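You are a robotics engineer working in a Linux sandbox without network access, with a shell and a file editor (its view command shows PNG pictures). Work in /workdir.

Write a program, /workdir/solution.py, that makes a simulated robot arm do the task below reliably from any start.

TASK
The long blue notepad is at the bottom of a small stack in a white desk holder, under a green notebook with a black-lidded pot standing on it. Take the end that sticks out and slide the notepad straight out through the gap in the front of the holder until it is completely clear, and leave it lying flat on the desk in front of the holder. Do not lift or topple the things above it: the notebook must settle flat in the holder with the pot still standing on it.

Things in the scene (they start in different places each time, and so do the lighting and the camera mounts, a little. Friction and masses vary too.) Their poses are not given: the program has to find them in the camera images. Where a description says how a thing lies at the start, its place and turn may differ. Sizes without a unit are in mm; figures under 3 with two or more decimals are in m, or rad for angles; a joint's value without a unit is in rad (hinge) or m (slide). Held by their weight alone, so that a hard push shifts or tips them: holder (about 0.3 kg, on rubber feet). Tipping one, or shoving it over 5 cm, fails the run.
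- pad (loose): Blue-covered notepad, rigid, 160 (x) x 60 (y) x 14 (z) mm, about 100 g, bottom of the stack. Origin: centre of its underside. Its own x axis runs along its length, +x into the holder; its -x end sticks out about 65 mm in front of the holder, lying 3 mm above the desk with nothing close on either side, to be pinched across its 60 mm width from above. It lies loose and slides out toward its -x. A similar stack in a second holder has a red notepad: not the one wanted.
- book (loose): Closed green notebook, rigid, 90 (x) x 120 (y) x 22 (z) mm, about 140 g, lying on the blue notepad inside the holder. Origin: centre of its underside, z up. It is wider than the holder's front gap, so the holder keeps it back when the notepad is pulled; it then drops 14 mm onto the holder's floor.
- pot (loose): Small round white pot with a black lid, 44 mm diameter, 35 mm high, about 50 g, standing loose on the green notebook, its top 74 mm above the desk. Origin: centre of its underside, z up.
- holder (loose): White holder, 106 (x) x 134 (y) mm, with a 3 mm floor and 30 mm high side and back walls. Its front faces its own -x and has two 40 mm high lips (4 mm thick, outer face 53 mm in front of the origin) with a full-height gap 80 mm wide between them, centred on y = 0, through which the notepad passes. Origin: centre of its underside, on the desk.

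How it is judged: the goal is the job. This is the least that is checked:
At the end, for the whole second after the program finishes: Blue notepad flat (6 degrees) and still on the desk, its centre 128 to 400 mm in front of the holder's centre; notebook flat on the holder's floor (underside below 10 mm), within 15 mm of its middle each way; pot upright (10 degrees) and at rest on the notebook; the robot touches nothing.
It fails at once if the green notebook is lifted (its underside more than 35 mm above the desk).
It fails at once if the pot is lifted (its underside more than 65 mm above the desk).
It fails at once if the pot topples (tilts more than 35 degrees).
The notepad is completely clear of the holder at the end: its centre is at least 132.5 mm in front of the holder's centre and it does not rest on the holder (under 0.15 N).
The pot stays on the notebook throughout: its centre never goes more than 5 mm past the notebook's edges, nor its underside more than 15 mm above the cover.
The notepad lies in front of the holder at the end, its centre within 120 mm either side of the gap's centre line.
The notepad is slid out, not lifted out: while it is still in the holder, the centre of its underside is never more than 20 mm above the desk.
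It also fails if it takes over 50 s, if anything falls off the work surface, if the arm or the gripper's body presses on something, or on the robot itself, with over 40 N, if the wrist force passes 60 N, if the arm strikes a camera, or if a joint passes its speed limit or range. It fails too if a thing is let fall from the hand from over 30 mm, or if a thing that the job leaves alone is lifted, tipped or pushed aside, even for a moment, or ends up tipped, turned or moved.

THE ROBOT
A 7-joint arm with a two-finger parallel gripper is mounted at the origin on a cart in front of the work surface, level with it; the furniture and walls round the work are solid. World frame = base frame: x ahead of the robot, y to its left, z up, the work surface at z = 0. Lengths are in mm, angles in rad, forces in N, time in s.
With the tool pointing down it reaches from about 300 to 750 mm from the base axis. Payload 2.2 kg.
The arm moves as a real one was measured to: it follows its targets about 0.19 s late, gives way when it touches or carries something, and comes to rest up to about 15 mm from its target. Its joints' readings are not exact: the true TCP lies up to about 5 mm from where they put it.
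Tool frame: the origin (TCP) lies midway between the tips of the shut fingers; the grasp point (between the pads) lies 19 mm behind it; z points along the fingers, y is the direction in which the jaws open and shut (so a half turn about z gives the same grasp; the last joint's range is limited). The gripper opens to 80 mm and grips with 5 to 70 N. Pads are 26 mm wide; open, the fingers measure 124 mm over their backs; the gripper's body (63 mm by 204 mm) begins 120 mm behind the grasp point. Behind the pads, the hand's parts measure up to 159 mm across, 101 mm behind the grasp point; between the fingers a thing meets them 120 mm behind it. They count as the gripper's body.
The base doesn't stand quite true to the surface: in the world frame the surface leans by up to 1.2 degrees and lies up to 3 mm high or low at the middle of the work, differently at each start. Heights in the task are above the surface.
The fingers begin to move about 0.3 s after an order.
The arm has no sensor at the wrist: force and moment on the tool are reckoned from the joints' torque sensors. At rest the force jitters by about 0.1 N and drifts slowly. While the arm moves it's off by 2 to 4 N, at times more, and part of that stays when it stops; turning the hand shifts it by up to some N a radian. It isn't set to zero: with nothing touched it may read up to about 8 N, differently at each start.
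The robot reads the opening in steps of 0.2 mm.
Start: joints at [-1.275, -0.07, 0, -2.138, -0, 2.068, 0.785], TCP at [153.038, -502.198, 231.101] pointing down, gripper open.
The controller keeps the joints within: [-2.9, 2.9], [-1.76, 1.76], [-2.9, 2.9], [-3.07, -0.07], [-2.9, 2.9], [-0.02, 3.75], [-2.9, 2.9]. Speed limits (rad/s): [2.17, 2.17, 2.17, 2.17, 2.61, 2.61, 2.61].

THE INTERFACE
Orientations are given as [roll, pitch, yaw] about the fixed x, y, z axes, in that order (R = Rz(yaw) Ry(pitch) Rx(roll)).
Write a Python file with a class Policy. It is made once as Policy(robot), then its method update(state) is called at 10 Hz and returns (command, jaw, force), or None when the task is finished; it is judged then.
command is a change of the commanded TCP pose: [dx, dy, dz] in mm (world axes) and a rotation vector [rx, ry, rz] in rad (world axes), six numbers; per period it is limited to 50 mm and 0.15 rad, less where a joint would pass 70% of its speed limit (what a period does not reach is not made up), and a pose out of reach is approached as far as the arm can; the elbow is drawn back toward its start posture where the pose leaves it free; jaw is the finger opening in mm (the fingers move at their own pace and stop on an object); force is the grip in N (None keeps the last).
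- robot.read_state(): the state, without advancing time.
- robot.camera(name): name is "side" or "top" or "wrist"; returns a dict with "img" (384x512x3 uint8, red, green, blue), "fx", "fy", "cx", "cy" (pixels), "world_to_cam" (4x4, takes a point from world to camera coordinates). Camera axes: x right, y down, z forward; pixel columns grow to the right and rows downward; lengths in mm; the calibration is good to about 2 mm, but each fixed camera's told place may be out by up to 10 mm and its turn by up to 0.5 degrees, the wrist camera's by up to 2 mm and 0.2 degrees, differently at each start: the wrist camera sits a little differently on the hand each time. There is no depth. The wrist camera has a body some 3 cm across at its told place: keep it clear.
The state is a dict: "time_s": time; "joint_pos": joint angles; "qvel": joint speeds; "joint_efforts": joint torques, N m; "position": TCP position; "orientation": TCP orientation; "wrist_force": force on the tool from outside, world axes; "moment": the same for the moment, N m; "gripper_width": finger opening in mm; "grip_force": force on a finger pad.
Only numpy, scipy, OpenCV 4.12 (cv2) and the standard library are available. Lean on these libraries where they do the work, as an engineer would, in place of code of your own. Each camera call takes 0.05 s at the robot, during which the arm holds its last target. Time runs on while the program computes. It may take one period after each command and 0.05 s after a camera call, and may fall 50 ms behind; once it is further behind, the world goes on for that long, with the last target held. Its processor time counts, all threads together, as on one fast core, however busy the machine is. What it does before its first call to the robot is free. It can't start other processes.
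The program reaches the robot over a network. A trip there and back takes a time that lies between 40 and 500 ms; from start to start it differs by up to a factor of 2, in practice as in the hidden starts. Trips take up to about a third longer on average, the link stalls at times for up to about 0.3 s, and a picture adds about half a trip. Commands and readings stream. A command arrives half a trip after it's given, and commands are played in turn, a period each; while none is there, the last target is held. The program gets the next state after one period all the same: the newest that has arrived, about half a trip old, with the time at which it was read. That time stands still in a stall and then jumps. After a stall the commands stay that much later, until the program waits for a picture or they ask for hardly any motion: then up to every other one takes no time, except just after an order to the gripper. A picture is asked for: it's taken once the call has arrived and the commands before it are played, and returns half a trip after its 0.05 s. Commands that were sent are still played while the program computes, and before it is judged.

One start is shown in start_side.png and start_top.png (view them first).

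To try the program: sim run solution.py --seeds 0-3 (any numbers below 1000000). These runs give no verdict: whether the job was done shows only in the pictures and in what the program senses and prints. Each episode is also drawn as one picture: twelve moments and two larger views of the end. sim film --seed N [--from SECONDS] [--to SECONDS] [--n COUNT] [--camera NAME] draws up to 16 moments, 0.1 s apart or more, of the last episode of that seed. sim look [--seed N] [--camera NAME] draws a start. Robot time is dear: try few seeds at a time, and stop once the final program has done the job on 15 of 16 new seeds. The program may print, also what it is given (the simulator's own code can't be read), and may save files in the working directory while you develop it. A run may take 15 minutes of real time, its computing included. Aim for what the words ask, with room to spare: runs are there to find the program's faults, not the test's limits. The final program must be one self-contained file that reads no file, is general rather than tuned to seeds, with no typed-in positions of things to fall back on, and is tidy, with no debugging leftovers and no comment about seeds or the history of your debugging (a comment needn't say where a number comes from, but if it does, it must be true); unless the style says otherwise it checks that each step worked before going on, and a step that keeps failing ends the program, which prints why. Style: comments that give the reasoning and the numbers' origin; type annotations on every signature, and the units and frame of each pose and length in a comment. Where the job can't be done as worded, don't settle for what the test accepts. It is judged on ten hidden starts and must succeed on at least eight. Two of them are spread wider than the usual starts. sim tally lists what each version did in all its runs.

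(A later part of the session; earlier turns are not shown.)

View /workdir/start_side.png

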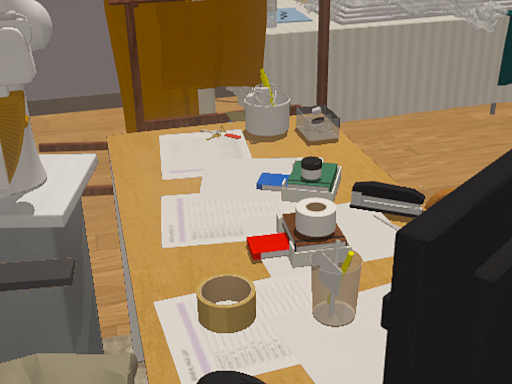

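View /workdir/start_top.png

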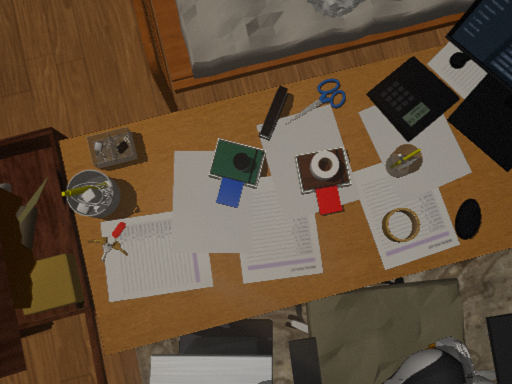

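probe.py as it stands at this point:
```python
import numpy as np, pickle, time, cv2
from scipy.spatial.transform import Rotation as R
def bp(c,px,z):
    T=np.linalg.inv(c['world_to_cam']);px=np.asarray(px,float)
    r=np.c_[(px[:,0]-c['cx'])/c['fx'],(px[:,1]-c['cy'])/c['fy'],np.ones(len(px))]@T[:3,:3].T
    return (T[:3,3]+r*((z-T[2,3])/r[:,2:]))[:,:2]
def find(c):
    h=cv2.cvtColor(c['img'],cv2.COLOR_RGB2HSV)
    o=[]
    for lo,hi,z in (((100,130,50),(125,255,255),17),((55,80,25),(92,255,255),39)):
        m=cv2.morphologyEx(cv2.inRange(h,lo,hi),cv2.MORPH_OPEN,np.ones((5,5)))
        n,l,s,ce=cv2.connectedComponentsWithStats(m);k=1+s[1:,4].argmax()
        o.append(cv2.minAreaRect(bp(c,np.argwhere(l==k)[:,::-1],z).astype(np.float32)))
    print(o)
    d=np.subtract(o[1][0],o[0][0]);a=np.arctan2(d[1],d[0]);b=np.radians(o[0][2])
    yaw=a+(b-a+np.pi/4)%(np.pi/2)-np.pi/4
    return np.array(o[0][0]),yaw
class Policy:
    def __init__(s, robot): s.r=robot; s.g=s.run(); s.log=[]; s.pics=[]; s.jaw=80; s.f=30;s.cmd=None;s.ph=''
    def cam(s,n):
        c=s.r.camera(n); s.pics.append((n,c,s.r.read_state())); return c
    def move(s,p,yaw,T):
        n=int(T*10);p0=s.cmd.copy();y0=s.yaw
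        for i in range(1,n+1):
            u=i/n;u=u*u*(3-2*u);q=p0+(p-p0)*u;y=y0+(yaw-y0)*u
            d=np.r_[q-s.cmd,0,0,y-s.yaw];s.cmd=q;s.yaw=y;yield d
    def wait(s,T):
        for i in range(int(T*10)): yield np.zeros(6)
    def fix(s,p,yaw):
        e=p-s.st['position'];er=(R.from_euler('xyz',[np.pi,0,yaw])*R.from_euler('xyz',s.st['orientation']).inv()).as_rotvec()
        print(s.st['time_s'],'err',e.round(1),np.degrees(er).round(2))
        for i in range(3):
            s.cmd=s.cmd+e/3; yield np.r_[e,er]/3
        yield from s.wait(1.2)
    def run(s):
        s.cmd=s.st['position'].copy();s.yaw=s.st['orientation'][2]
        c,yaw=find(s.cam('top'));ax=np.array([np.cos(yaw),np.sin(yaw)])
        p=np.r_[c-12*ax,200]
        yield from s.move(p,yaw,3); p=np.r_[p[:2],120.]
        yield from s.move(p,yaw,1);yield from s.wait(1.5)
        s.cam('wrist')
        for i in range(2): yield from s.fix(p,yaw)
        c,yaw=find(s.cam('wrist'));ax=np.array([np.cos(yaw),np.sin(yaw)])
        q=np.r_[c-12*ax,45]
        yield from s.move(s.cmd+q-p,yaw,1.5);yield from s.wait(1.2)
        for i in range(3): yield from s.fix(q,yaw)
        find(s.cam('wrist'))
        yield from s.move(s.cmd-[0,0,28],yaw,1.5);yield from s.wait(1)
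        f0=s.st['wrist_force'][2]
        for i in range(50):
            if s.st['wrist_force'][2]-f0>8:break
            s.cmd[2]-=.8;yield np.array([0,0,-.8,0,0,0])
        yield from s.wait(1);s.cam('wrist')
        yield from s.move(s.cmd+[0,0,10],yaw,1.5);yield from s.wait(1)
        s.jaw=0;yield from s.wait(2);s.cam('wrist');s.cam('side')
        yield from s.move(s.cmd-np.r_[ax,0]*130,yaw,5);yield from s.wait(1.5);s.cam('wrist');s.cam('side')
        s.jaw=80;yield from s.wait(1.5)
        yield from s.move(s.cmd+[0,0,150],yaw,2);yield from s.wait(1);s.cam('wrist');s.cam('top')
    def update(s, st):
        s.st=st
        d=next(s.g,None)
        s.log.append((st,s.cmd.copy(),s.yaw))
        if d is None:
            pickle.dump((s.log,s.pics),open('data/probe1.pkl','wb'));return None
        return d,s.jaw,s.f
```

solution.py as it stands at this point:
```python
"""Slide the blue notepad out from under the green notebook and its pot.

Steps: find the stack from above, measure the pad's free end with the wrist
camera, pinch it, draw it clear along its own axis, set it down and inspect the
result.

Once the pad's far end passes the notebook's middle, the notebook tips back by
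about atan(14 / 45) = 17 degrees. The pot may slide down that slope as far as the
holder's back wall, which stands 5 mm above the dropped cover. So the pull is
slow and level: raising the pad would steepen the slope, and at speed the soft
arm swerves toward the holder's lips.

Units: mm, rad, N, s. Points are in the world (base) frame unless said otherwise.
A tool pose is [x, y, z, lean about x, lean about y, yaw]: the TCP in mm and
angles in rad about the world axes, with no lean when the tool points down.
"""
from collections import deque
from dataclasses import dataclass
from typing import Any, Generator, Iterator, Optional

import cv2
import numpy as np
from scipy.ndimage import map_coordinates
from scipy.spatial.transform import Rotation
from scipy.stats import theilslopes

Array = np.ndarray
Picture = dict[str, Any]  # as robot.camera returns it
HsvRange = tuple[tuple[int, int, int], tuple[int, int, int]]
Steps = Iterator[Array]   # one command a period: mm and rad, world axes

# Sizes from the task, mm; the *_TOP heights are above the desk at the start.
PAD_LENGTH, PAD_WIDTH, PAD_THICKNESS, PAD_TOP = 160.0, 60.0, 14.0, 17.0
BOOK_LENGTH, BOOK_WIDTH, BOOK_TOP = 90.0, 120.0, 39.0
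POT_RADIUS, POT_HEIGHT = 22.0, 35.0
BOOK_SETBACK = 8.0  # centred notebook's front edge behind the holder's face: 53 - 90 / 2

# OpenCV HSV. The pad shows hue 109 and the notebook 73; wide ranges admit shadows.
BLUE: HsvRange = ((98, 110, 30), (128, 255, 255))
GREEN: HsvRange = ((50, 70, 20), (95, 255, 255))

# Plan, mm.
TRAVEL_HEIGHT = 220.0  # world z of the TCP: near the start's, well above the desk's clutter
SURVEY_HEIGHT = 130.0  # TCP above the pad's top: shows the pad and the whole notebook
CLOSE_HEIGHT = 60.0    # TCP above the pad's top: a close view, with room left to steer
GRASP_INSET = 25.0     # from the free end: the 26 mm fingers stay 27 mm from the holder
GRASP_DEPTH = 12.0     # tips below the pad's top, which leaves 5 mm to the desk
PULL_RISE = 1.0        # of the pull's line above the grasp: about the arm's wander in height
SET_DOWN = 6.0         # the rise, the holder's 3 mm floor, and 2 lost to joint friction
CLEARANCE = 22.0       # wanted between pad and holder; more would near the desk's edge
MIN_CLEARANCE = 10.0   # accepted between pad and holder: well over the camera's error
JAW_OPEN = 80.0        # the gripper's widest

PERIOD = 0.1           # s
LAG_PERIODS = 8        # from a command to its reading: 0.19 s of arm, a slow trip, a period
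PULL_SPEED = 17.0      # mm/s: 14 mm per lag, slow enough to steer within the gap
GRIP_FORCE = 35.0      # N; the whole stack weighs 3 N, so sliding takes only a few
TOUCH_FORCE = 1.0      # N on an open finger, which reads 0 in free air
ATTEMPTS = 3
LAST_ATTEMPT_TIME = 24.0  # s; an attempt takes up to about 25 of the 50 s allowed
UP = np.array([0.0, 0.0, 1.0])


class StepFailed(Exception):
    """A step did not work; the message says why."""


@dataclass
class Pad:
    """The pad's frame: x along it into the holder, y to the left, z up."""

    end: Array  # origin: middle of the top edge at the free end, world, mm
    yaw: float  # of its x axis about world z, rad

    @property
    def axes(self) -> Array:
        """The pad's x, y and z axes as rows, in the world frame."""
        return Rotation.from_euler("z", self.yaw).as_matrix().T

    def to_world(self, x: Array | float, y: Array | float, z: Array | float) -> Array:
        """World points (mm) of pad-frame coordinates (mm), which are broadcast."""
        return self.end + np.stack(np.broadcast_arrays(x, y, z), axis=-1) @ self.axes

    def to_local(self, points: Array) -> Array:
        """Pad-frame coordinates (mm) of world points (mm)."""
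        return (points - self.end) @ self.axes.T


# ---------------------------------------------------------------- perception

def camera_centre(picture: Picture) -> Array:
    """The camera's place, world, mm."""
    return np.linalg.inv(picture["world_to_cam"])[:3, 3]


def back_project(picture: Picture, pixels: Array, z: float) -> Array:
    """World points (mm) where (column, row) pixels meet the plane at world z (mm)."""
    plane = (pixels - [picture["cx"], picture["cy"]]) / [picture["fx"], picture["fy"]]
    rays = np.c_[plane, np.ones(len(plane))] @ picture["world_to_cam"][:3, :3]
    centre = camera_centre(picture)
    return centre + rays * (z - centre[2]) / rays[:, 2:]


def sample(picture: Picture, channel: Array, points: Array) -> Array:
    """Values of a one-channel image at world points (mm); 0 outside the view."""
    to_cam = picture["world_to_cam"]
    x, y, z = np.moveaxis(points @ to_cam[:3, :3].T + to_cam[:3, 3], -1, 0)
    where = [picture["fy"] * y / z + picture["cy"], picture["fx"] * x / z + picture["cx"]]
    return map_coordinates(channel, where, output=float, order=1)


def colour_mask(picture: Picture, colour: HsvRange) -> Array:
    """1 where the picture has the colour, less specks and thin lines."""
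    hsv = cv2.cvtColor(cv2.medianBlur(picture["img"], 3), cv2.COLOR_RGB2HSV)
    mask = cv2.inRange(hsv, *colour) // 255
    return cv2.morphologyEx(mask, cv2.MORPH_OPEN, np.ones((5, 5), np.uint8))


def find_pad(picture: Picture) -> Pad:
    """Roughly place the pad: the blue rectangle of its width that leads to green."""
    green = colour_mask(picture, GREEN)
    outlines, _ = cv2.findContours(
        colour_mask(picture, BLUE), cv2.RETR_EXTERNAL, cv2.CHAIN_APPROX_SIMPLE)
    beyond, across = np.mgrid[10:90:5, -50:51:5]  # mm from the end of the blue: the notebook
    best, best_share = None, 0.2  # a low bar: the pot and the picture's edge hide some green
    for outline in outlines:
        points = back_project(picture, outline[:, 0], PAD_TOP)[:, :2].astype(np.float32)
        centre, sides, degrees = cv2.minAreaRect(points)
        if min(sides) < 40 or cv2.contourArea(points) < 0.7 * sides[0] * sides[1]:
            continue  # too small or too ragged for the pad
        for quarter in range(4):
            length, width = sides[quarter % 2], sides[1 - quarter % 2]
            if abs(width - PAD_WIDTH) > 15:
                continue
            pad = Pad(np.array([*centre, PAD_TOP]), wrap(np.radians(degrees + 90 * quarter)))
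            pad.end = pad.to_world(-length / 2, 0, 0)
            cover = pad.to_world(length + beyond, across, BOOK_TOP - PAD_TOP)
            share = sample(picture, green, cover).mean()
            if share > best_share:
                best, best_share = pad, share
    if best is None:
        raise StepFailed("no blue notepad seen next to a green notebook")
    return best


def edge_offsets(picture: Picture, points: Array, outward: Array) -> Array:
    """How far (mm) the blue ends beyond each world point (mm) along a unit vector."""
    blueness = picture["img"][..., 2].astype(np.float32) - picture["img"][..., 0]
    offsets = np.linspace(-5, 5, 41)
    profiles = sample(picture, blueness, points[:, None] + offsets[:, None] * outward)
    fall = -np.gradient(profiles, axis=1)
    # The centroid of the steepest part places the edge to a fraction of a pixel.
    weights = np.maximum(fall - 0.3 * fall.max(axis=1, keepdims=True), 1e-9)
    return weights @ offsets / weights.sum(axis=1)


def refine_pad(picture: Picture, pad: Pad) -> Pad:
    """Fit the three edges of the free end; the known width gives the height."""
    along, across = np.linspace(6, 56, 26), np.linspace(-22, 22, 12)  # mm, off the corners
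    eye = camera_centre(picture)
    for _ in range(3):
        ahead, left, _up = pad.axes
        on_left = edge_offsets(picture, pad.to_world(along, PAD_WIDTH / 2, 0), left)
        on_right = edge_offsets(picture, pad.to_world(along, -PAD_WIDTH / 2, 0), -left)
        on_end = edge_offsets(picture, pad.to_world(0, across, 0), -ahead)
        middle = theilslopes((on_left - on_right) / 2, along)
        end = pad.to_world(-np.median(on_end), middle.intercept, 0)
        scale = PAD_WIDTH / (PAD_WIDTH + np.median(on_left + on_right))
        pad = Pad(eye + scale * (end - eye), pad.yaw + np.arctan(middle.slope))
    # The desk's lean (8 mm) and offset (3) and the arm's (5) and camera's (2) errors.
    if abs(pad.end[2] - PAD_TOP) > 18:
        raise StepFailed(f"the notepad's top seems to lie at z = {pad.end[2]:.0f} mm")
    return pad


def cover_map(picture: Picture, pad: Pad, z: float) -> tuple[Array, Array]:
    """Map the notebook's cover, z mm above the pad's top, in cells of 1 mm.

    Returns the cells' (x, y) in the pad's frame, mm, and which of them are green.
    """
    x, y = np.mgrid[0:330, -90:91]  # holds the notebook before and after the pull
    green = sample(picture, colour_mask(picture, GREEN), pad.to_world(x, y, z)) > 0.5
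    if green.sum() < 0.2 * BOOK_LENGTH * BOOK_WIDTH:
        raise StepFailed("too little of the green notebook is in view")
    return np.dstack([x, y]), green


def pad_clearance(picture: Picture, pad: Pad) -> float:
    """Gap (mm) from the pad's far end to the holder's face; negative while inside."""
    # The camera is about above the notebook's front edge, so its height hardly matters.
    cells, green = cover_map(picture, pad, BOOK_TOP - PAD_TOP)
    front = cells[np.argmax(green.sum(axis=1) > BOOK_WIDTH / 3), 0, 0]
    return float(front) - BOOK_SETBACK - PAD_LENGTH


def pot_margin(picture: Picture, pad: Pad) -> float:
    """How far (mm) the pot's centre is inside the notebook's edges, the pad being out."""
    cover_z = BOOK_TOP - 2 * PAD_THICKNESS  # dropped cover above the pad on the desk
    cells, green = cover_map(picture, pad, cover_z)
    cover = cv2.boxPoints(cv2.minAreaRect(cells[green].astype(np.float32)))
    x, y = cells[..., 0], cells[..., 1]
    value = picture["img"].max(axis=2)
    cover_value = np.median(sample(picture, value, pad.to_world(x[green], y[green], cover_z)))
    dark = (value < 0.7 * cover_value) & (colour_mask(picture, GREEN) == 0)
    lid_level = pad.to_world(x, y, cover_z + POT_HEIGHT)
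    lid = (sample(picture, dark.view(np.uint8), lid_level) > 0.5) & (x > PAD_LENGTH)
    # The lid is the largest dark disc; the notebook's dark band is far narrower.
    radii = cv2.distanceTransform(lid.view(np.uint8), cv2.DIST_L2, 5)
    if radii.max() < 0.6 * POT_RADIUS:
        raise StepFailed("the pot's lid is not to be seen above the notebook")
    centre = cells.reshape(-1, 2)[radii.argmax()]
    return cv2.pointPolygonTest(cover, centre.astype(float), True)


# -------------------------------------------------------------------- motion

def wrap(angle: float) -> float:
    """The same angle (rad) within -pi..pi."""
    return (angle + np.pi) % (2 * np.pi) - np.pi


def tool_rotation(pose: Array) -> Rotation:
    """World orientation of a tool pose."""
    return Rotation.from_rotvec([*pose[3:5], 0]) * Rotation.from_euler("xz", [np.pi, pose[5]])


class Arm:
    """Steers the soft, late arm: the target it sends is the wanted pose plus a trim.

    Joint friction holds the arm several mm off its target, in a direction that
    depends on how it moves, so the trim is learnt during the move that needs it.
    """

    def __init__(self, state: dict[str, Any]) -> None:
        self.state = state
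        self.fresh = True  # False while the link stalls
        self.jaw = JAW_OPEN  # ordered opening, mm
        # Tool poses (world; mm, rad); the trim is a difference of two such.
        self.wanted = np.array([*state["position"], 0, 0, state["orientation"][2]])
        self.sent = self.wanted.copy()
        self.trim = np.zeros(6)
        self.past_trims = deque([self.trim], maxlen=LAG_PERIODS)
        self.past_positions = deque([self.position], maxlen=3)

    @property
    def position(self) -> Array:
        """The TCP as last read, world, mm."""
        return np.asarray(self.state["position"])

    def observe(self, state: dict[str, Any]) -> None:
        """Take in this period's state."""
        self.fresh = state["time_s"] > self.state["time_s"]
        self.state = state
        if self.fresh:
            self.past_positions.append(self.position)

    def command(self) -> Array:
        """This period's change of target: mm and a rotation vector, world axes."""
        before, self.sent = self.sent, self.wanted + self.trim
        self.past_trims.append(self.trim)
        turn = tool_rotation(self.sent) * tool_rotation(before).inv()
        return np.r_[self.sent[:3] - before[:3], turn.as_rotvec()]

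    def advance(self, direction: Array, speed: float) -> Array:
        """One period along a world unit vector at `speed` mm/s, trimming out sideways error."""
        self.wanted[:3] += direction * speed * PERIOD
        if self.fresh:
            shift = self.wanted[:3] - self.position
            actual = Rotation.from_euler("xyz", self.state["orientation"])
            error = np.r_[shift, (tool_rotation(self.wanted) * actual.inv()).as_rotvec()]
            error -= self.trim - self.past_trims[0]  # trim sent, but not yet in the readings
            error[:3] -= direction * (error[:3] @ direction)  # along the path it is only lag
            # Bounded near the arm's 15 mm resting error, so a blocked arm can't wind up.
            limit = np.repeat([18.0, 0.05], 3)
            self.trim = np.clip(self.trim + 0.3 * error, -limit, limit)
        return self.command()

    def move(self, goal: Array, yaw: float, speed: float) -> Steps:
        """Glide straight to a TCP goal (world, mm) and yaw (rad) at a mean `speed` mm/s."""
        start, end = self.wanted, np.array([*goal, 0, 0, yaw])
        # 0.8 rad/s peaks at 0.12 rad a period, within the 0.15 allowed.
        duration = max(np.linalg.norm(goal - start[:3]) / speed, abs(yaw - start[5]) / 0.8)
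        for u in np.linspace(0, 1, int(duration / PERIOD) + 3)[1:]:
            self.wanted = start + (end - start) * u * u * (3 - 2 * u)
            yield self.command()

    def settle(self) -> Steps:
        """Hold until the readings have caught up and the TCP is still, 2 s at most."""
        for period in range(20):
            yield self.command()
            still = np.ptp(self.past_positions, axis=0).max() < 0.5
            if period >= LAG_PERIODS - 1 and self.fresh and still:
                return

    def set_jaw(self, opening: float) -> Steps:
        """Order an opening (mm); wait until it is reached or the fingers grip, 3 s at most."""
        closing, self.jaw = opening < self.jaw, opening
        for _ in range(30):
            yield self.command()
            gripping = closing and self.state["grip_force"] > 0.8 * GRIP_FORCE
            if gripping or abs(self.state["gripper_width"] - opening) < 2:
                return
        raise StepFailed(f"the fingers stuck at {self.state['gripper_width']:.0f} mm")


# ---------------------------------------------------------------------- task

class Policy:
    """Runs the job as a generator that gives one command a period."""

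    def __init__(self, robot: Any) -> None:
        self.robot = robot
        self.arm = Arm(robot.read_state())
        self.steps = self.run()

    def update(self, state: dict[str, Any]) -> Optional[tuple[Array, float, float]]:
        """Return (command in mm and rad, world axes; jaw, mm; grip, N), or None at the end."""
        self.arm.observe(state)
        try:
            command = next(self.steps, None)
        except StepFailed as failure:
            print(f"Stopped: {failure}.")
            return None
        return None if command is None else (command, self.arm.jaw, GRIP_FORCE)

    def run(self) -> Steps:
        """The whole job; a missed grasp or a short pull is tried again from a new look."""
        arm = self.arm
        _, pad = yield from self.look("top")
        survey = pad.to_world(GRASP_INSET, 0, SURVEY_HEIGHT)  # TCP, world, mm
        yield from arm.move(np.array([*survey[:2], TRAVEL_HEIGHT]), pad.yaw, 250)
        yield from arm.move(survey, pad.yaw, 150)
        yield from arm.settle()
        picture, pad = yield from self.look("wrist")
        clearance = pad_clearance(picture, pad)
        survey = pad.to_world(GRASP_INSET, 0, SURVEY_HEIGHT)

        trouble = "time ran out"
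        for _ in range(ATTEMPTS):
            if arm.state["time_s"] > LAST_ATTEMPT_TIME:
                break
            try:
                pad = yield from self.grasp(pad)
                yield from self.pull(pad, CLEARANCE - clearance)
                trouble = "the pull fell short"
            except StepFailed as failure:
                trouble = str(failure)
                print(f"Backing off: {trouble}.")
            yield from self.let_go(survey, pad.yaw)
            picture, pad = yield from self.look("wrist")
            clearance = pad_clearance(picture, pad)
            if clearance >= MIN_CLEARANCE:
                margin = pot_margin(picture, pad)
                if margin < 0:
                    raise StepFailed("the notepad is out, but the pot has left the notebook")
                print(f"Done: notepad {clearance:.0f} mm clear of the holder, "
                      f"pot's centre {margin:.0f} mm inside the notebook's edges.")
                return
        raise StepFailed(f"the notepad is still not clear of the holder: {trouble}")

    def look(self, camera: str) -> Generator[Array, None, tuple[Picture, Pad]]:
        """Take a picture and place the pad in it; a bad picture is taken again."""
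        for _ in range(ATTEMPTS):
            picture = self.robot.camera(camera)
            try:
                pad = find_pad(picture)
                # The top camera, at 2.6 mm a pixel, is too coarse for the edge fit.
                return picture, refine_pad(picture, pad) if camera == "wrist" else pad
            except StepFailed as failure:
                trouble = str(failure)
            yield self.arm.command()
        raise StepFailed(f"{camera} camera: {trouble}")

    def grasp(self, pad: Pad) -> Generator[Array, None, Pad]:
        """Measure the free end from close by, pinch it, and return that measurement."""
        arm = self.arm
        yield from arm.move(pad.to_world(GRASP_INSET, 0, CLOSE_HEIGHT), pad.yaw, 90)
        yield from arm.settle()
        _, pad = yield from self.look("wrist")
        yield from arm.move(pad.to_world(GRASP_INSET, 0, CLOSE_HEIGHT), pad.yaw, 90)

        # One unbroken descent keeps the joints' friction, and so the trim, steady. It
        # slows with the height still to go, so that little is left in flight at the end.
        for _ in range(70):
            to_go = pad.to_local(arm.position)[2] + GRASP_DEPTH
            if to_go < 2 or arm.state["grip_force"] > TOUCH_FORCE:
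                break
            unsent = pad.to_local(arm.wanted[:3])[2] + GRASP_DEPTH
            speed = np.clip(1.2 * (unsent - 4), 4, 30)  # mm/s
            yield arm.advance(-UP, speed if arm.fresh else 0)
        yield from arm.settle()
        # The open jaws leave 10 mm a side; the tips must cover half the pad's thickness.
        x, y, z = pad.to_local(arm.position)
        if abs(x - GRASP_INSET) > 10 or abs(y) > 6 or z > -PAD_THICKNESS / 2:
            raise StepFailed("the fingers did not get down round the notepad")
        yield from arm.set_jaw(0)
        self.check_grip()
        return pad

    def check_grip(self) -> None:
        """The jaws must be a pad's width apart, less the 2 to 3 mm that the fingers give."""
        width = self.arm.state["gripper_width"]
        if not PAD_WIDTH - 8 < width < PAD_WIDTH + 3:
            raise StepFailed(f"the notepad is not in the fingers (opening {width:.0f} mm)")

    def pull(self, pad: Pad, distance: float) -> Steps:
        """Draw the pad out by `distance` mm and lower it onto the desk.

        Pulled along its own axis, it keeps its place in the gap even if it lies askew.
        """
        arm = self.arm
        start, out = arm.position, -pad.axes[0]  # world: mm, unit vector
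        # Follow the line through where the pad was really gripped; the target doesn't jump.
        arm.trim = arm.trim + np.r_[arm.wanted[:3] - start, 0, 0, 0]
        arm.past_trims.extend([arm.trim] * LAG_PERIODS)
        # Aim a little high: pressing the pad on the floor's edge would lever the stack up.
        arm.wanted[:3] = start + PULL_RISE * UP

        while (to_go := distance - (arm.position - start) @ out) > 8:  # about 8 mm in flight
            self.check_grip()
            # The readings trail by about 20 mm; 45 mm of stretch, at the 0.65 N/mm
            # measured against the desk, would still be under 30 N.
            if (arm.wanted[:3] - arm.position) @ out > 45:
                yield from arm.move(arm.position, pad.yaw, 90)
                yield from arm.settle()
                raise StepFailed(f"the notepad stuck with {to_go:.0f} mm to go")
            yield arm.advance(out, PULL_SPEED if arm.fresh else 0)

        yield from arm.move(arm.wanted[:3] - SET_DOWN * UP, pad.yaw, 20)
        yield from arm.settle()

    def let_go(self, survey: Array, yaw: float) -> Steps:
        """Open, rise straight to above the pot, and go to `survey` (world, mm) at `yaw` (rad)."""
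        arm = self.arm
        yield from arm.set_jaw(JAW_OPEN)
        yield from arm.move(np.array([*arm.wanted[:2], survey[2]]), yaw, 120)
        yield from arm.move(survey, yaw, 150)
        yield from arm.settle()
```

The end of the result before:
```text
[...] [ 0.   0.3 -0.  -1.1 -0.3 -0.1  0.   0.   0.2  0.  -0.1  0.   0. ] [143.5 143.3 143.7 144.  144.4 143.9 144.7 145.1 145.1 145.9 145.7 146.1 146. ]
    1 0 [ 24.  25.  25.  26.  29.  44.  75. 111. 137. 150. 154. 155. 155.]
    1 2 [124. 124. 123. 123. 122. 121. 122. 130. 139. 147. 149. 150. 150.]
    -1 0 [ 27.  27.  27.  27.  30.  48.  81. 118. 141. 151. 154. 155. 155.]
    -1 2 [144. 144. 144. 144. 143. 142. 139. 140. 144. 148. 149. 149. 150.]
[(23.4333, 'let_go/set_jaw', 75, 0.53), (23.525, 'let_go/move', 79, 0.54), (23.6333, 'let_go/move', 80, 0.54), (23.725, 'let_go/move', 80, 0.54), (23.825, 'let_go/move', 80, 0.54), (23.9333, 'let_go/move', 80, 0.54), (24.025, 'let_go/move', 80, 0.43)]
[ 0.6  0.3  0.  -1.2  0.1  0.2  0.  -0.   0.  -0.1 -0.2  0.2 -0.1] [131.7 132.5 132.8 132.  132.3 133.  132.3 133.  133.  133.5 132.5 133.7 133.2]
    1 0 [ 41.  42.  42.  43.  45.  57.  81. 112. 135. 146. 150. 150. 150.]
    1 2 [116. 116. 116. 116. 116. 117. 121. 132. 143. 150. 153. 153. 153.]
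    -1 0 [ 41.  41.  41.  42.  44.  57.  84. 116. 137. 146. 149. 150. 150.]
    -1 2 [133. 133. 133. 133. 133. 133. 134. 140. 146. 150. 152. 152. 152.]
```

```bash
cd /workdir; python3 - <<'E'
s=open('solution.py').read()
a='''    blueness = picture["img"][..., 2].astype(np.float32) - picture["img"][..., 0]
'''
assert a in s
s=s.replace(a,'''    # Undo the usual 2.2 gamma: under it a blurred edge seems to lie toward its dark side.
    light = cv2.LUT(picture["img"], np.linspace(0, 1, 256, dtype=np.float32) ** 2.2)
    blueness = light[..., 2] - light[..., 0]
''').replace("offsets = np.linspace(-5, 5, 41)\n","offsets = np.linspace(-5, 5, 41)  # mm: a few times the rough placing's error\n")
open('solution.py','w').write(s)
import pickle,glob,cv2,numpy as np,solution as S
np.set_printoptions(precision=1,suppress=True,linewidth=220)
L,P=pickle.load(open('data/probe1.pkl','rb'))
print([S.refine_pad(c,S.find_pad(c)).end for n,c,st in P[1:5]])
for f in sorted(glob.glob('data/r*'))[-6:]:
  L,P=pickle.load(open(f,'rb'))
  print([S.refine_pad(c,S.find_pad(c)).end for n,c in P[1:]],'touch z+17',[round(s['position'][2]+17,1) for s,w,t,ph in L if s['gripper_width']>78 and s['grip_force']>0][:1])
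E
```

```text
[array([ 465.8, -378.6,   21.6]), array([ 465.5, -378.7,   21.3]), array([ 465.2, -377.7,   19.6]), array([ 465.2, -377. ,   19.1])]
[array([ 465.7, -379. ,   21.8]), array([ 465.2, -378.1,   20.5]), array([ 353.4, -408.7,   22.4])] touch z+17 []
[array([550. , 105.4,  18.9]), array([549.2, 107.1,  19.2]), array([427.5, 120.9,  13.2])] touch z+17 []
[array([ 466.1, -223.6,   12.2]), array([ 465.2, -222.1,   11.2]), array([ 350.4, -253.1,    6.5])] touch z+17 []
[array([ 417.4, -248.2,   12.4]), array([ 418. , -246.3,   13. ]), array([ 303.2, -261. ,   12.3])] touch z+17 [np.float64(14.8)]
[array([434.7, -68.4,  13. ]), array([434.6, -66.2,  13.5]), array([321.2, -67.2,  13.9])] touch z+17 [np.float64(16.3)]
[array([510.4,  60.1,  15.1]), array([510.1,  61.6,  15.6]), array([395.8,  76.2,  11.5])] touch z+17 [np.float64(18.3)]
```

```bash
cd /workdir; python3 - <<'E'
s=open('solution.py').read()
def rep(a,b):
    global s
    assert s.count(a)==1,a
    s=s.replace(a,b)
rep("GRASP_DEPTH = 12.0     # tips below the pad's top, which leaves 5 mm to the desk","GRASP_DEPTH = 11.0     # tips below the pad's top, which leaves 6 mm to the desk")
rep("Open, rise straight to above the pot, and go to `survey` (world, mm) at `yaw` (rad).","Open, rise straight up, then cross to `survey` (TCP, world, mm) at `yaw` (rad).")
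rep("            limit = np.repeat([18.0, 0.05], 3)\n            self.trim = np.clip(self.trim + 0.3 * error, -limit, limit)","            limit = np.repeat([18.0, 0.05], 3)  # mm, rad\n            self.trim = np.clip(self.trim + TRIM_GAIN * error, -limit, limit)")
rep("PULL_SPEED = 17.0 ","TRIM_GAIN = 0.3        # share of the error trimmed a period; low, as the lag is uncertain\nPULL_SPEED = 17.0 ")
rep("        self.past_positions = deque([self.position], maxlen=3)","        self.past_positions = deque([self.position], maxlen=3)  # TCP, world, mm")
open('solution.py','w').write(s)
open('fault.py','w').write(s+'''
_look=Policy.look;_n=[0]
def look(self,c):
    pic,pad=yield from _look(self,c);_n[0]+=1
    if _n[0]==3: pad.end[2]+=22
    return pic,pad
Policy.look=look
''')
E
sim run fault.py --seeds 102; sim run solution.py --seeds 200-203
cat > ends.py <<'E'
import sys,glob,cv2,numpy as np,os
I=[]
for s in range(int(sys.argv[1]),int(sys.argv[2])+1):
    i=cv2.imread(max(glob.glob(f'pics/film_*_{s}.png'),key=os.path.getmtime))[675:];I.append(cv2.resize(i,None,fx=.75,fy=.75,interpolation=cv2.INTER_AREA))
cv2.imwrite('m.png',np.vstack([np.hstack(I[k:k+2]) for k in range(0,len(I),2)]))
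E
python3 ends.py 200 203
```

View /workdir/m.png

```text
seed 102: ran (42.38 s)
  peaks (forces smoothed over 0.04 s; joint_speed as a share of its limit): {'wrist_N': 3.42, 'joint_speed': 0.28}
  printed:
    Backing off: the notepad is not in the fingers (opening 2 mm).
    Done: notepad 21 mm clear of the holder, pot's centre 18 mm inside the notebook's edges.
seed 102 drawn, picture: /workdir/pics/film_11_102.png
1 run
seed 200: ran (28.75 s)
  peaks (forces smoothed over 0.04 s; joint_speed as a share of its limit): {'wrist_N': 3.36, 'joint_speed': 0.25}
  printed:
    Done: notepad 21 mm clear of the holder, pot's centre 16 mm inside the notebook's edges.
seed 201: ran (28.53 s)
  peaks (forces smoothed over 0.04 s; joint_speed as a share of its limit): {'wrist_N': 3.43, 'joint_speed': 0.27}
  printed:
    Done: notepad 21 mm clear of the holder, pot's centre 15 mm inside the notebook's edges.
seed 202: ran (27.65 s)
  peaks (forces smoothed over 0.04 s; joint_speed as a share of its limit): {'wrist_N': 3.86, 'joint_speed': 0.26}
  printed:
    Done: notepad 19 mm clear of the holder, pot's centre 18 mm inside the notebook's edges.
seed 203: ran (29.33 s)
  peaks (forces smoothed over 0.04 s; joint_speed as a share of its limit): {'wrist_N': 3.69, 'joint_speed': 0.28}
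  printed:
    Done: notepad 21 mm clear of the holder, pot's centre 15 mm inside the notebook's edges.
seed 200 drawn, picture: /workdir/pics/film_15_200.png
seed 201 drawn, picture: /workdir/pics/film_15_201.png
seed 202 drawn, picture: /workdir/pics/film_15_202.png
seed 203 drawn, picture: /workdir/pics/film_15_203.png
4 run
```

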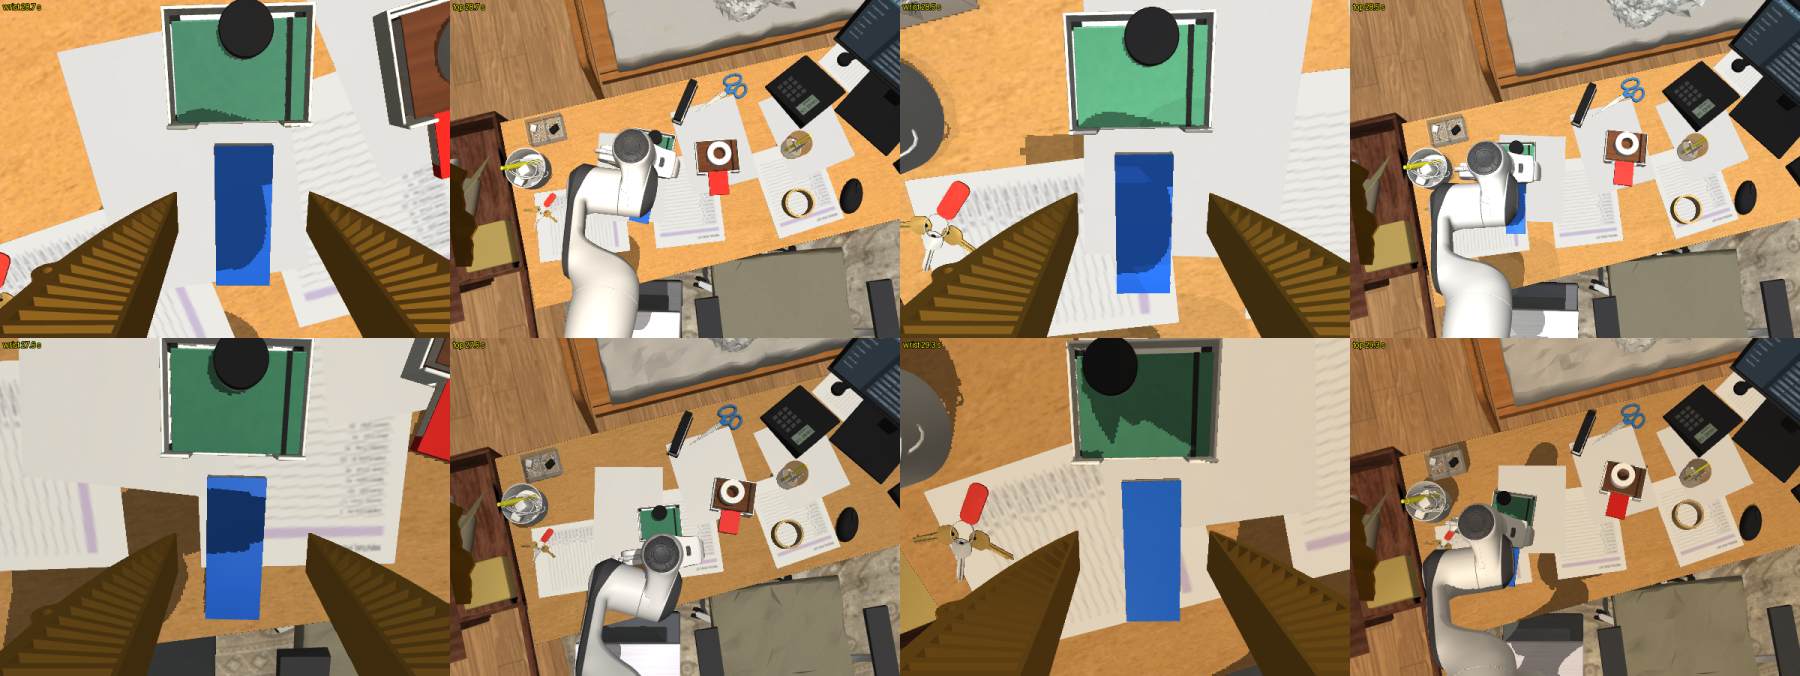

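```bash
cd /workdir; sim run solution.py --seeds 204-209 | grep -v -e drawn -e printed; python3 ends.py 204 209
```

View /workdir/m.png

```text
seed 204: ran (30.32 s)
  peaks (forces smoothed over 0.04 s; joint_speed as a share of its limit): {'wrist_N': 3.49, 'joint_speed': 0.27}
    Done: notepad 27 mm clear of the holder, pot's centre 15 mm inside the notebook's edges.
seed 205: ran (28.4 s)
  peaks (forces smoothed over 0.04 s; joint_speed as a share of its limit): {'wrist_N': 3.68, 'joint_speed': 0.3}
    Done: notepad 20 mm clear of the holder, pot's centre 14 mm inside the notebook's edges.
seed 206: ran (29.97 s)
  peaks (forces smoothed over 0.04 s; joint_speed as a share of its limit): {'wrist_N': 3.37, 'joint_speed': 0.3}
    Done: notepad 23 mm clear of the holder, pot's centre 15 mm inside the notebook's edges.
seed 207: ran (28.03 s)
  peaks (forces smoothed over 0.04 s; joint_speed as a share of its limit): {'wrist_N': 3.66, 'joint_speed': 0.25}
    Done: notepad 22 mm clear of the holder, pot's centre 14 mm inside the notebook's edges.
seed 208: ran (28.61 s)
  peaks (forces smoothed over 0.04 s; joint_speed as a share of its limit): {'wrist_N': 3.41, 'joint_speed': 0.28}
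    Done: notepad 23 mm clear of the holder, pot's centre 16 mm inside the notebook's edges.
seed 209: ran (28.53 s)
  peaks (forces smoothed over 0.04 s; joint_speed as a share of its limit): {'wrist_N': 3.4, 'joint_speed': 0.26}
    Done: notepad 25 mm clear of the holder, pot's centre 15 mm inside the notebook's edges.
6 run
```

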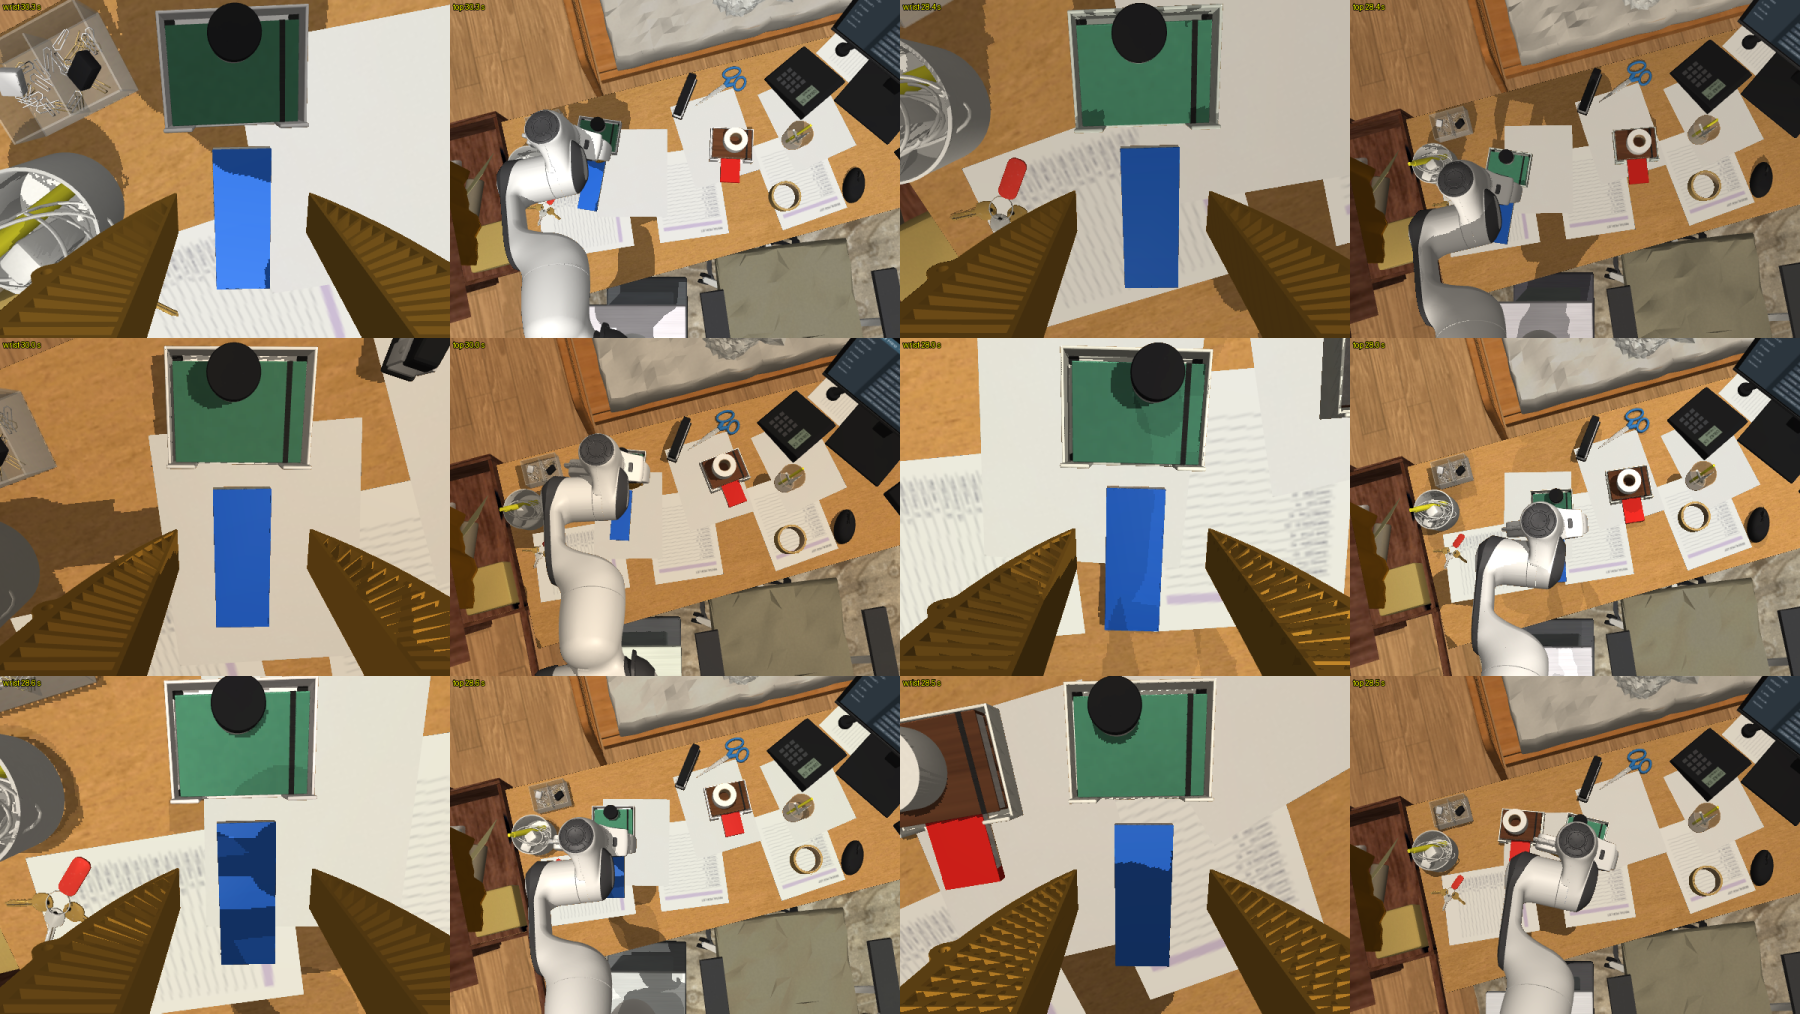

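```bash
cd /workdir; sim film --seed 204 --from 14 --to 26 --n 12 --camera wrist; cp $(ls -t pics/part_*_204.png | head -1) k.png; sim run solution.py --seeds 210-215 | grep -v -e drawn -e printed; python3 ends.py 210 215
```

View /workdir/k.png

View /workdir/m.png

```text
picture: /workdir/pics/part_8_204.png
seed 210: ran (27.06 s)
  peaks (forces smoothed over 0.04 s; joint_speed as a share of its limit): {'wrist_N': 3.87, 'joint_speed': 0.22}
    Done: notepad 15 mm clear of the holder, pot's centre 18 mm inside the notebook's edges.
seed 211: ran (29.19 s)
  peaks (forces smoothed over 0.04 s; joint_speed as a share of its limit): {'wrist_N': 3.46, 'joint_speed': 0.29}
    Done: notepad 21 mm clear of the holder, pot's centre 14 mm inside the notebook's edges.
seed 212: ran (27.97 s)
  peaks (forces smoothed over 0.04 s; joint_speed as a share of its limit): {'wrist_N': 3.22, 'joint_speed': 0.19}
    Done: notepad 23 mm clear of the holder, pot's centre 16 mm inside the notebook's edges.
seed 213: ran (27.1 s)
  peaks (forces smoothed over 0.04 s; joint_speed as a share of its limit): {'wrist_N': 3.49, 'joint_speed': 0.26}
    Done: notepad 22 mm clear of the holder, pot's centre 17 mm inside the notebook's edges.
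seed 214: ran (27.53 s)
  peaks (forces smoothed over 0.04 s; joint_speed as a share of its limit): {'wrist_N': 3.55, 'joint_speed': 0.25}
    Done: notepad 19 mm clear of the holder, pot's centre 16 mm inside the notebook's edges.
seed 215: ran (28.95 s)
  peaks (forces smoothed over 0.04 s; joint_speed as a share of its limit): {'wrist_N': 3.4, 'joint_speed': 0.28}
    Done: notepad 23 mm clear of the holder, pot's centre 15 mm inside the notebook's edges.
6 run
```

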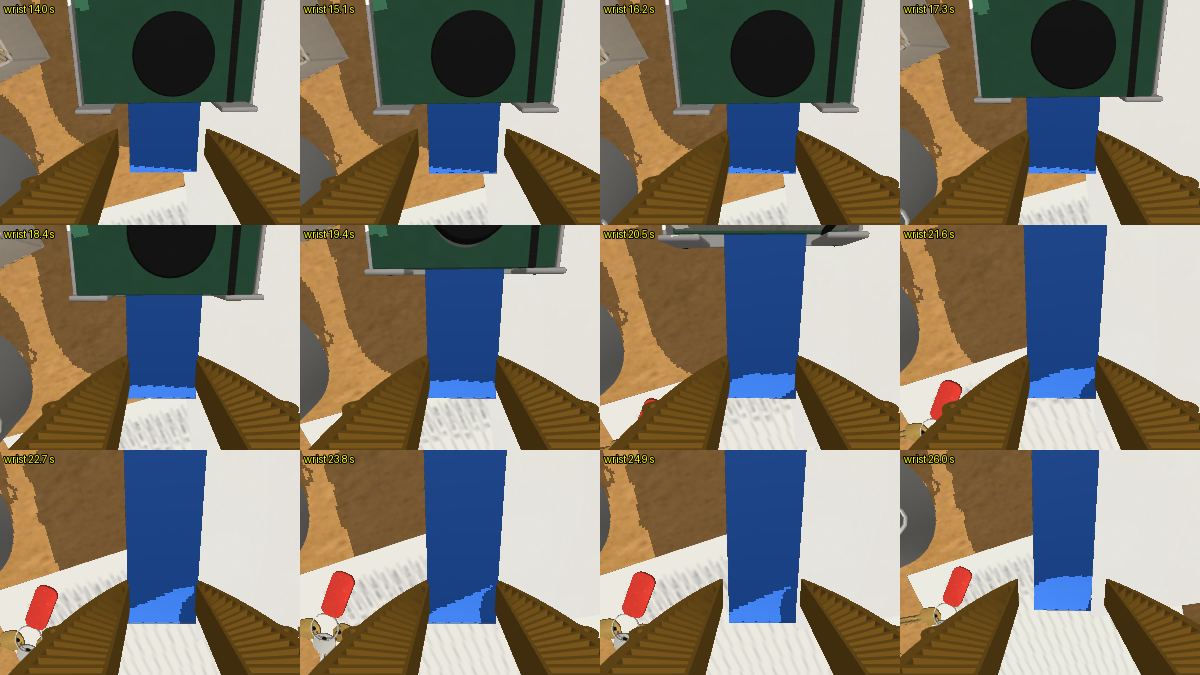

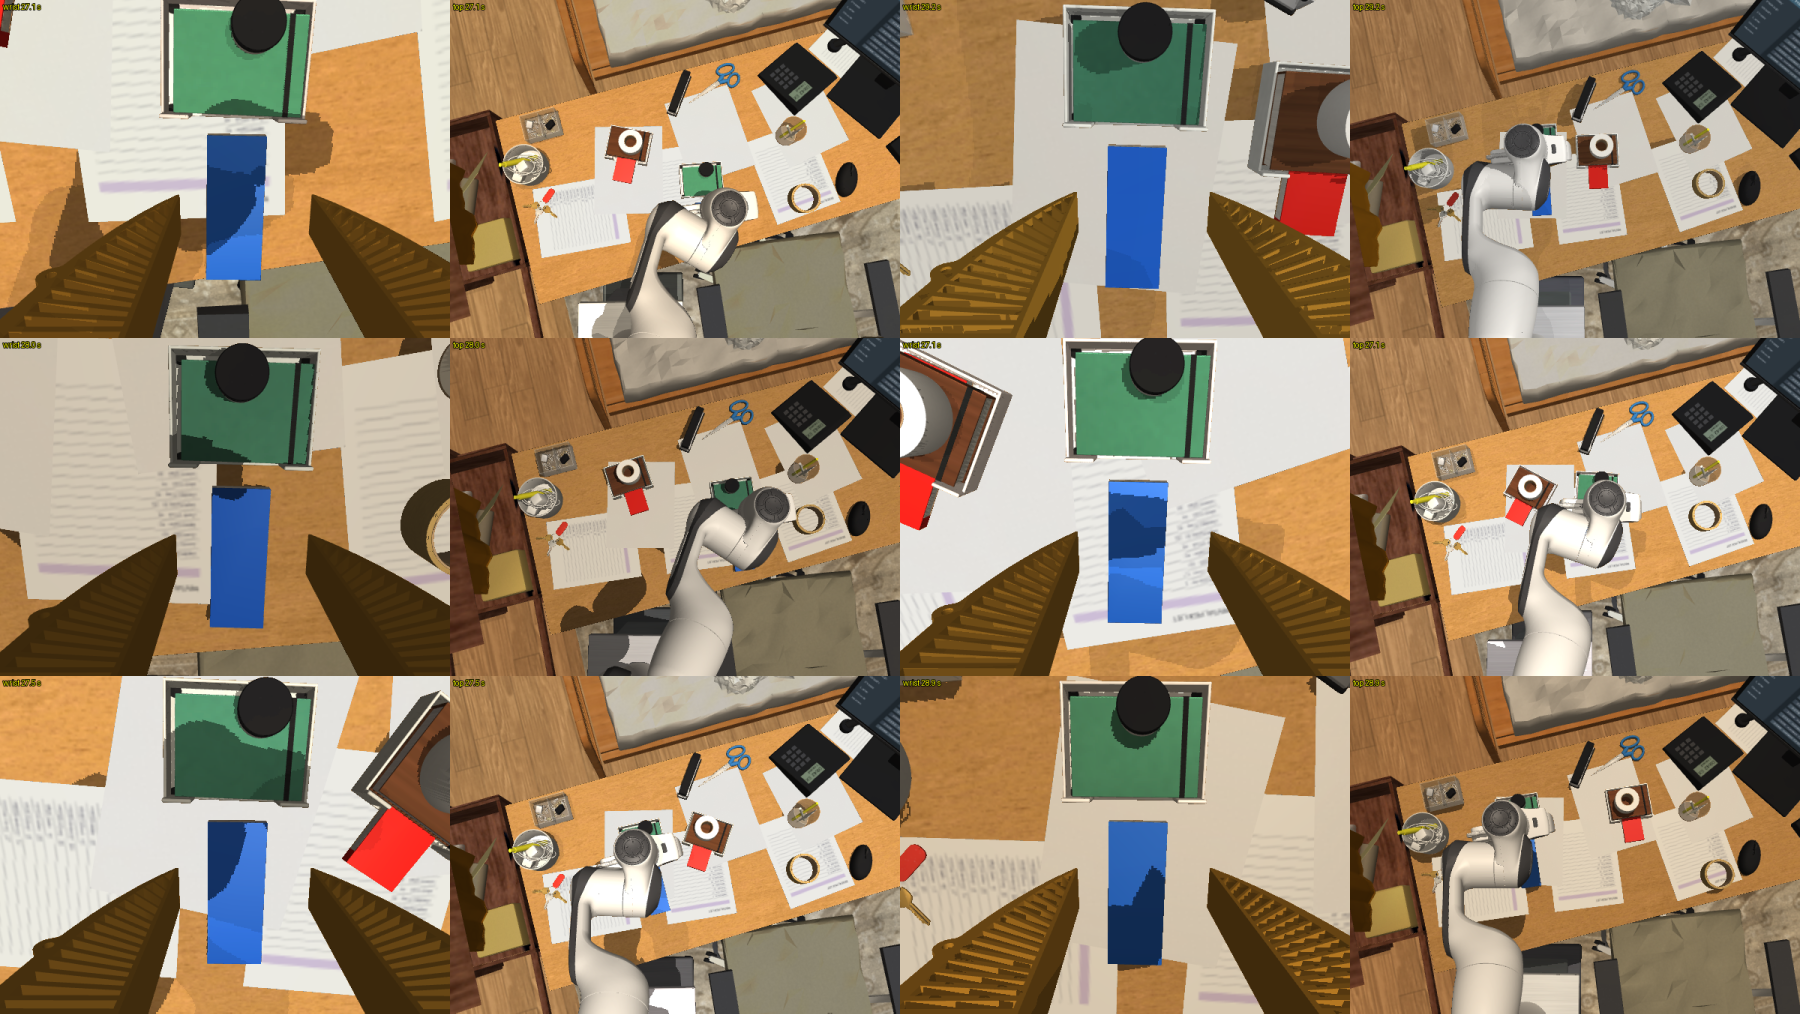

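```bash
cd /workdir; sim tally; mkdir -p dev; mv probe.py brisk.py fault.py dev.py devtail.py show.py ov.py ends.py model2d.py m.png k.png data dev/; sed -n 1,68p solution.py; sed -n '/def pull/,$p' solution.py; grep -nE "seed|open\(|pickle" solution.py
```

```text
version 1, probe.py: 1 runs, on seeds 0; peak wrist force 0 N, highest fall 0 mm, largest shift of a thing to be left alone 0 mm
version 2, probe.py: 1 runs, on seeds 1; peak wrist force 9 N, highest fall 1 mm, largest shift of a thing to be left alone 0 mm
version 3, dev.py: 2 runs, on seeds 1-2; peak wrist force 8 N, highest fall 2 mm, largest shift of a thing to be left alone 0 mm
version 4, dev.py: 2 runs, on seeds 1-2; peak wrist force 4 N, highest fall 1 mm, largest shift of a thing to be left alone 0 mm
version 5, dev.py: 4 runs, on seeds 100-103; peak wrist force 4 N, highest fall 2 mm, largest shift of a thing to be left alone 0 mm
version 6, fault.py: 1 runs, on seeds 102; peak wrist force 3 N, highest fall 2 mm, largest shift of a thing to be left alone 0 mm
version 7, solution.py as it stands: 16 runs, on seeds 200-215; peak wrist force 4 N, highest fall 2 mm, largest shift of a thing to be left alone 0 mm
"""Slide the blue notepad out from under the green notebook and its pot.

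Steps: find the stack from above, measure the pad's free end with the wrist
camera, pinch it, draw it clear along its own axis, set it down and inspect the
result.

Once the pad's far end passes the notebook's middle, the notebook tips back by
about atan(14 / 45) = 17 degrees. The pot may slide down that slope as far as the
holder's back wall, which stands 5 mm above the dropped cover. So the pull is
slow and level: raising the pad would steepen the slope, and at speed the soft
arm swerves toward the holder's lips.

Units: mm, rad, N, s. Points are in the world (base) frame unless said otherwise.
A tool pose is [x, y, z, lean about x, lean about y, yaw]: the TCP in mm and
angles in rad about the world axes, with no lean when the tool points down.
"""
from collections import deque
from dataclasses import dataclass
from typing import Any, Generator, Iterator, Optional

import cv2
import numpy as np
from scipy.ndimage import map_coordinates
from scipy.spatial.transform import Rotation
from scipy.stats import theilslopes

Array = np.ndarray
Picture = dict[str, Any]  # as robot.camera returns it
HsvRange = tuple[tuple[int, int, int], tuple[int, int, int]]
Steps = Iterator[Array]   # one command a period: mm and rad, world axes

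# Sizes from the task, mm; the *_TOP heights are above the desk at the start.
PAD_LENGTH, PAD_WIDTH, PAD_THICKNESS, PAD_TOP = 160.0, 60.0, 14.0, 17.0
BOOK_LENGTH, BOOK_WIDTH, BOOK_TOP = 90.0, 120.0, 39.0
POT_RADIUS, POT_HEIGHT = 22.0, 35.0
BOOK_SETBACK = 8.0  # centred notebook's front edge behind the holder's face: 53 - 90 / 2

# OpenCV HSV. The pad shows hue 109 and the notebook 73; wide ranges admit shadows.
BLUE: HsvRange = ((98, 110, 30), (128, 255, 255))
GREEN: HsvRange = ((50, 70, 20), (95, 255, 255))

# Plan, mm.
TRAVEL_HEIGHT = 220.0  # world z of the TCP: near the start's, well above the desk's clutter
SURVEY_HEIGHT = 130.0  # TCP above the pad's top: shows the pad and the whole notebook
CLOSE_HEIGHT = 60.0    # TCP above the pad's top: a close view, with room left to steer
GRASP_INSET = 25.0     # from the free end: the 26 mm fingers stay 27 mm from the holder
GRASP_DEPTH = 11.0     # tips below the pad's top, which leaves 6 mm to the desk
PULL_RISE = 1.0        # of the pull's line above the grasp: about the arm's wander in height
SET_DOWN = 6.0         # the rise, the holder's 3 mm floor, and 2 lost to joint friction
CLEARANCE = 22.0       # wanted between pad and holder; more would near the desk's edge
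MIN_CLEARANCE = 10.0   # accepted between pad and holder: well over the camera's error
JAW_OPEN = 80.0        # the gripper's widest

PERIOD = 0.1           # s
LAG_PERIODS = 8        # from a command to its reading: 0.19 s of arm, a slow trip, a period
TRIM_GAIN = 0.3        # share of the error trimmed a period; low, as the lag is uncertain
PULL_SPEED = 17.0      # mm/s: 14 mm per lag, slow enough to steer within the gap
GRIP_FORCE = 35.0      # N; the whole stack weighs 3 N, so sliding takes only a few
TOUCH_FORCE = 1.0      # N on an open finger, which reads 0 in free air
ATTEMPTS = 3
LAST_ATTEMPT_TIME = 24.0  # s; an attempt takes up to about 25 of the 50 s allowed
UP = np.array([0.0, 0.0, 1.0])


class StepFailed(Exception):
    """A step did not work; the message says why."""


    def pull(self, pad: Pad, distance: float) -> Steps:
        """Draw the pad out by `distance` mm and lower it onto the desk.

        Pulled along its own axis, it keeps its place in the gap even if it lies askew.
        """
        arm = self.arm
        start, out = arm.position, -pad.axes[0]  # world: mm, unit vector
        # Follow the line through where the pad was really gripped; the target doesn't jump.
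        arm.trim = arm.trim + np.r_[arm.wanted[:3] - start, 0, 0, 0]
        arm.past_trims.extend([arm.trim] * LAG_PERIODS)
        # Aim a little high: pressing the pad on the floor's edge would lever the stack up.
        arm.wanted[:3] = start + PULL_RISE * UP

        while (to_go := distance - (arm.position - start) @ out) > 8:  # about 8 mm in flight
            self.check_grip()
            # The readings trail by about 20 mm; 45 mm of stretch, at the 0.65 N/mm
            # measured against the desk, would still be under 30 N.
            if (arm.wanted[:3] - arm.position) @ out > 45:
                yield from arm.move(arm.position, pad.yaw, 90)
                yield from arm.settle()
                raise StepFailed(f"the notepad stuck with {to_go:.0f} mm to go")
            yield arm.advance(out, PULL_SPEED if arm.fresh else 0)

        yield from arm.move(arm.wanted[:3] - SET_DOWN * UP, pad.yaw, 20)
        yield from arm.settle()

    def let_go(self, survey: Array, yaw: float) -> Steps:
        """Open, rise straight up, then cross to `survey` (TCP, world, mm) at `yaw` (rad)."""
        arm = self.arm
        yield from arm.set_jaw(JAW_OPEN)
        yield from arm.move(np.array([*arm.wanted[:2], survey[2]]), yaw, 120)
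        yield from arm.move(survey, yaw, 150)
        yield from arm.settle()
```

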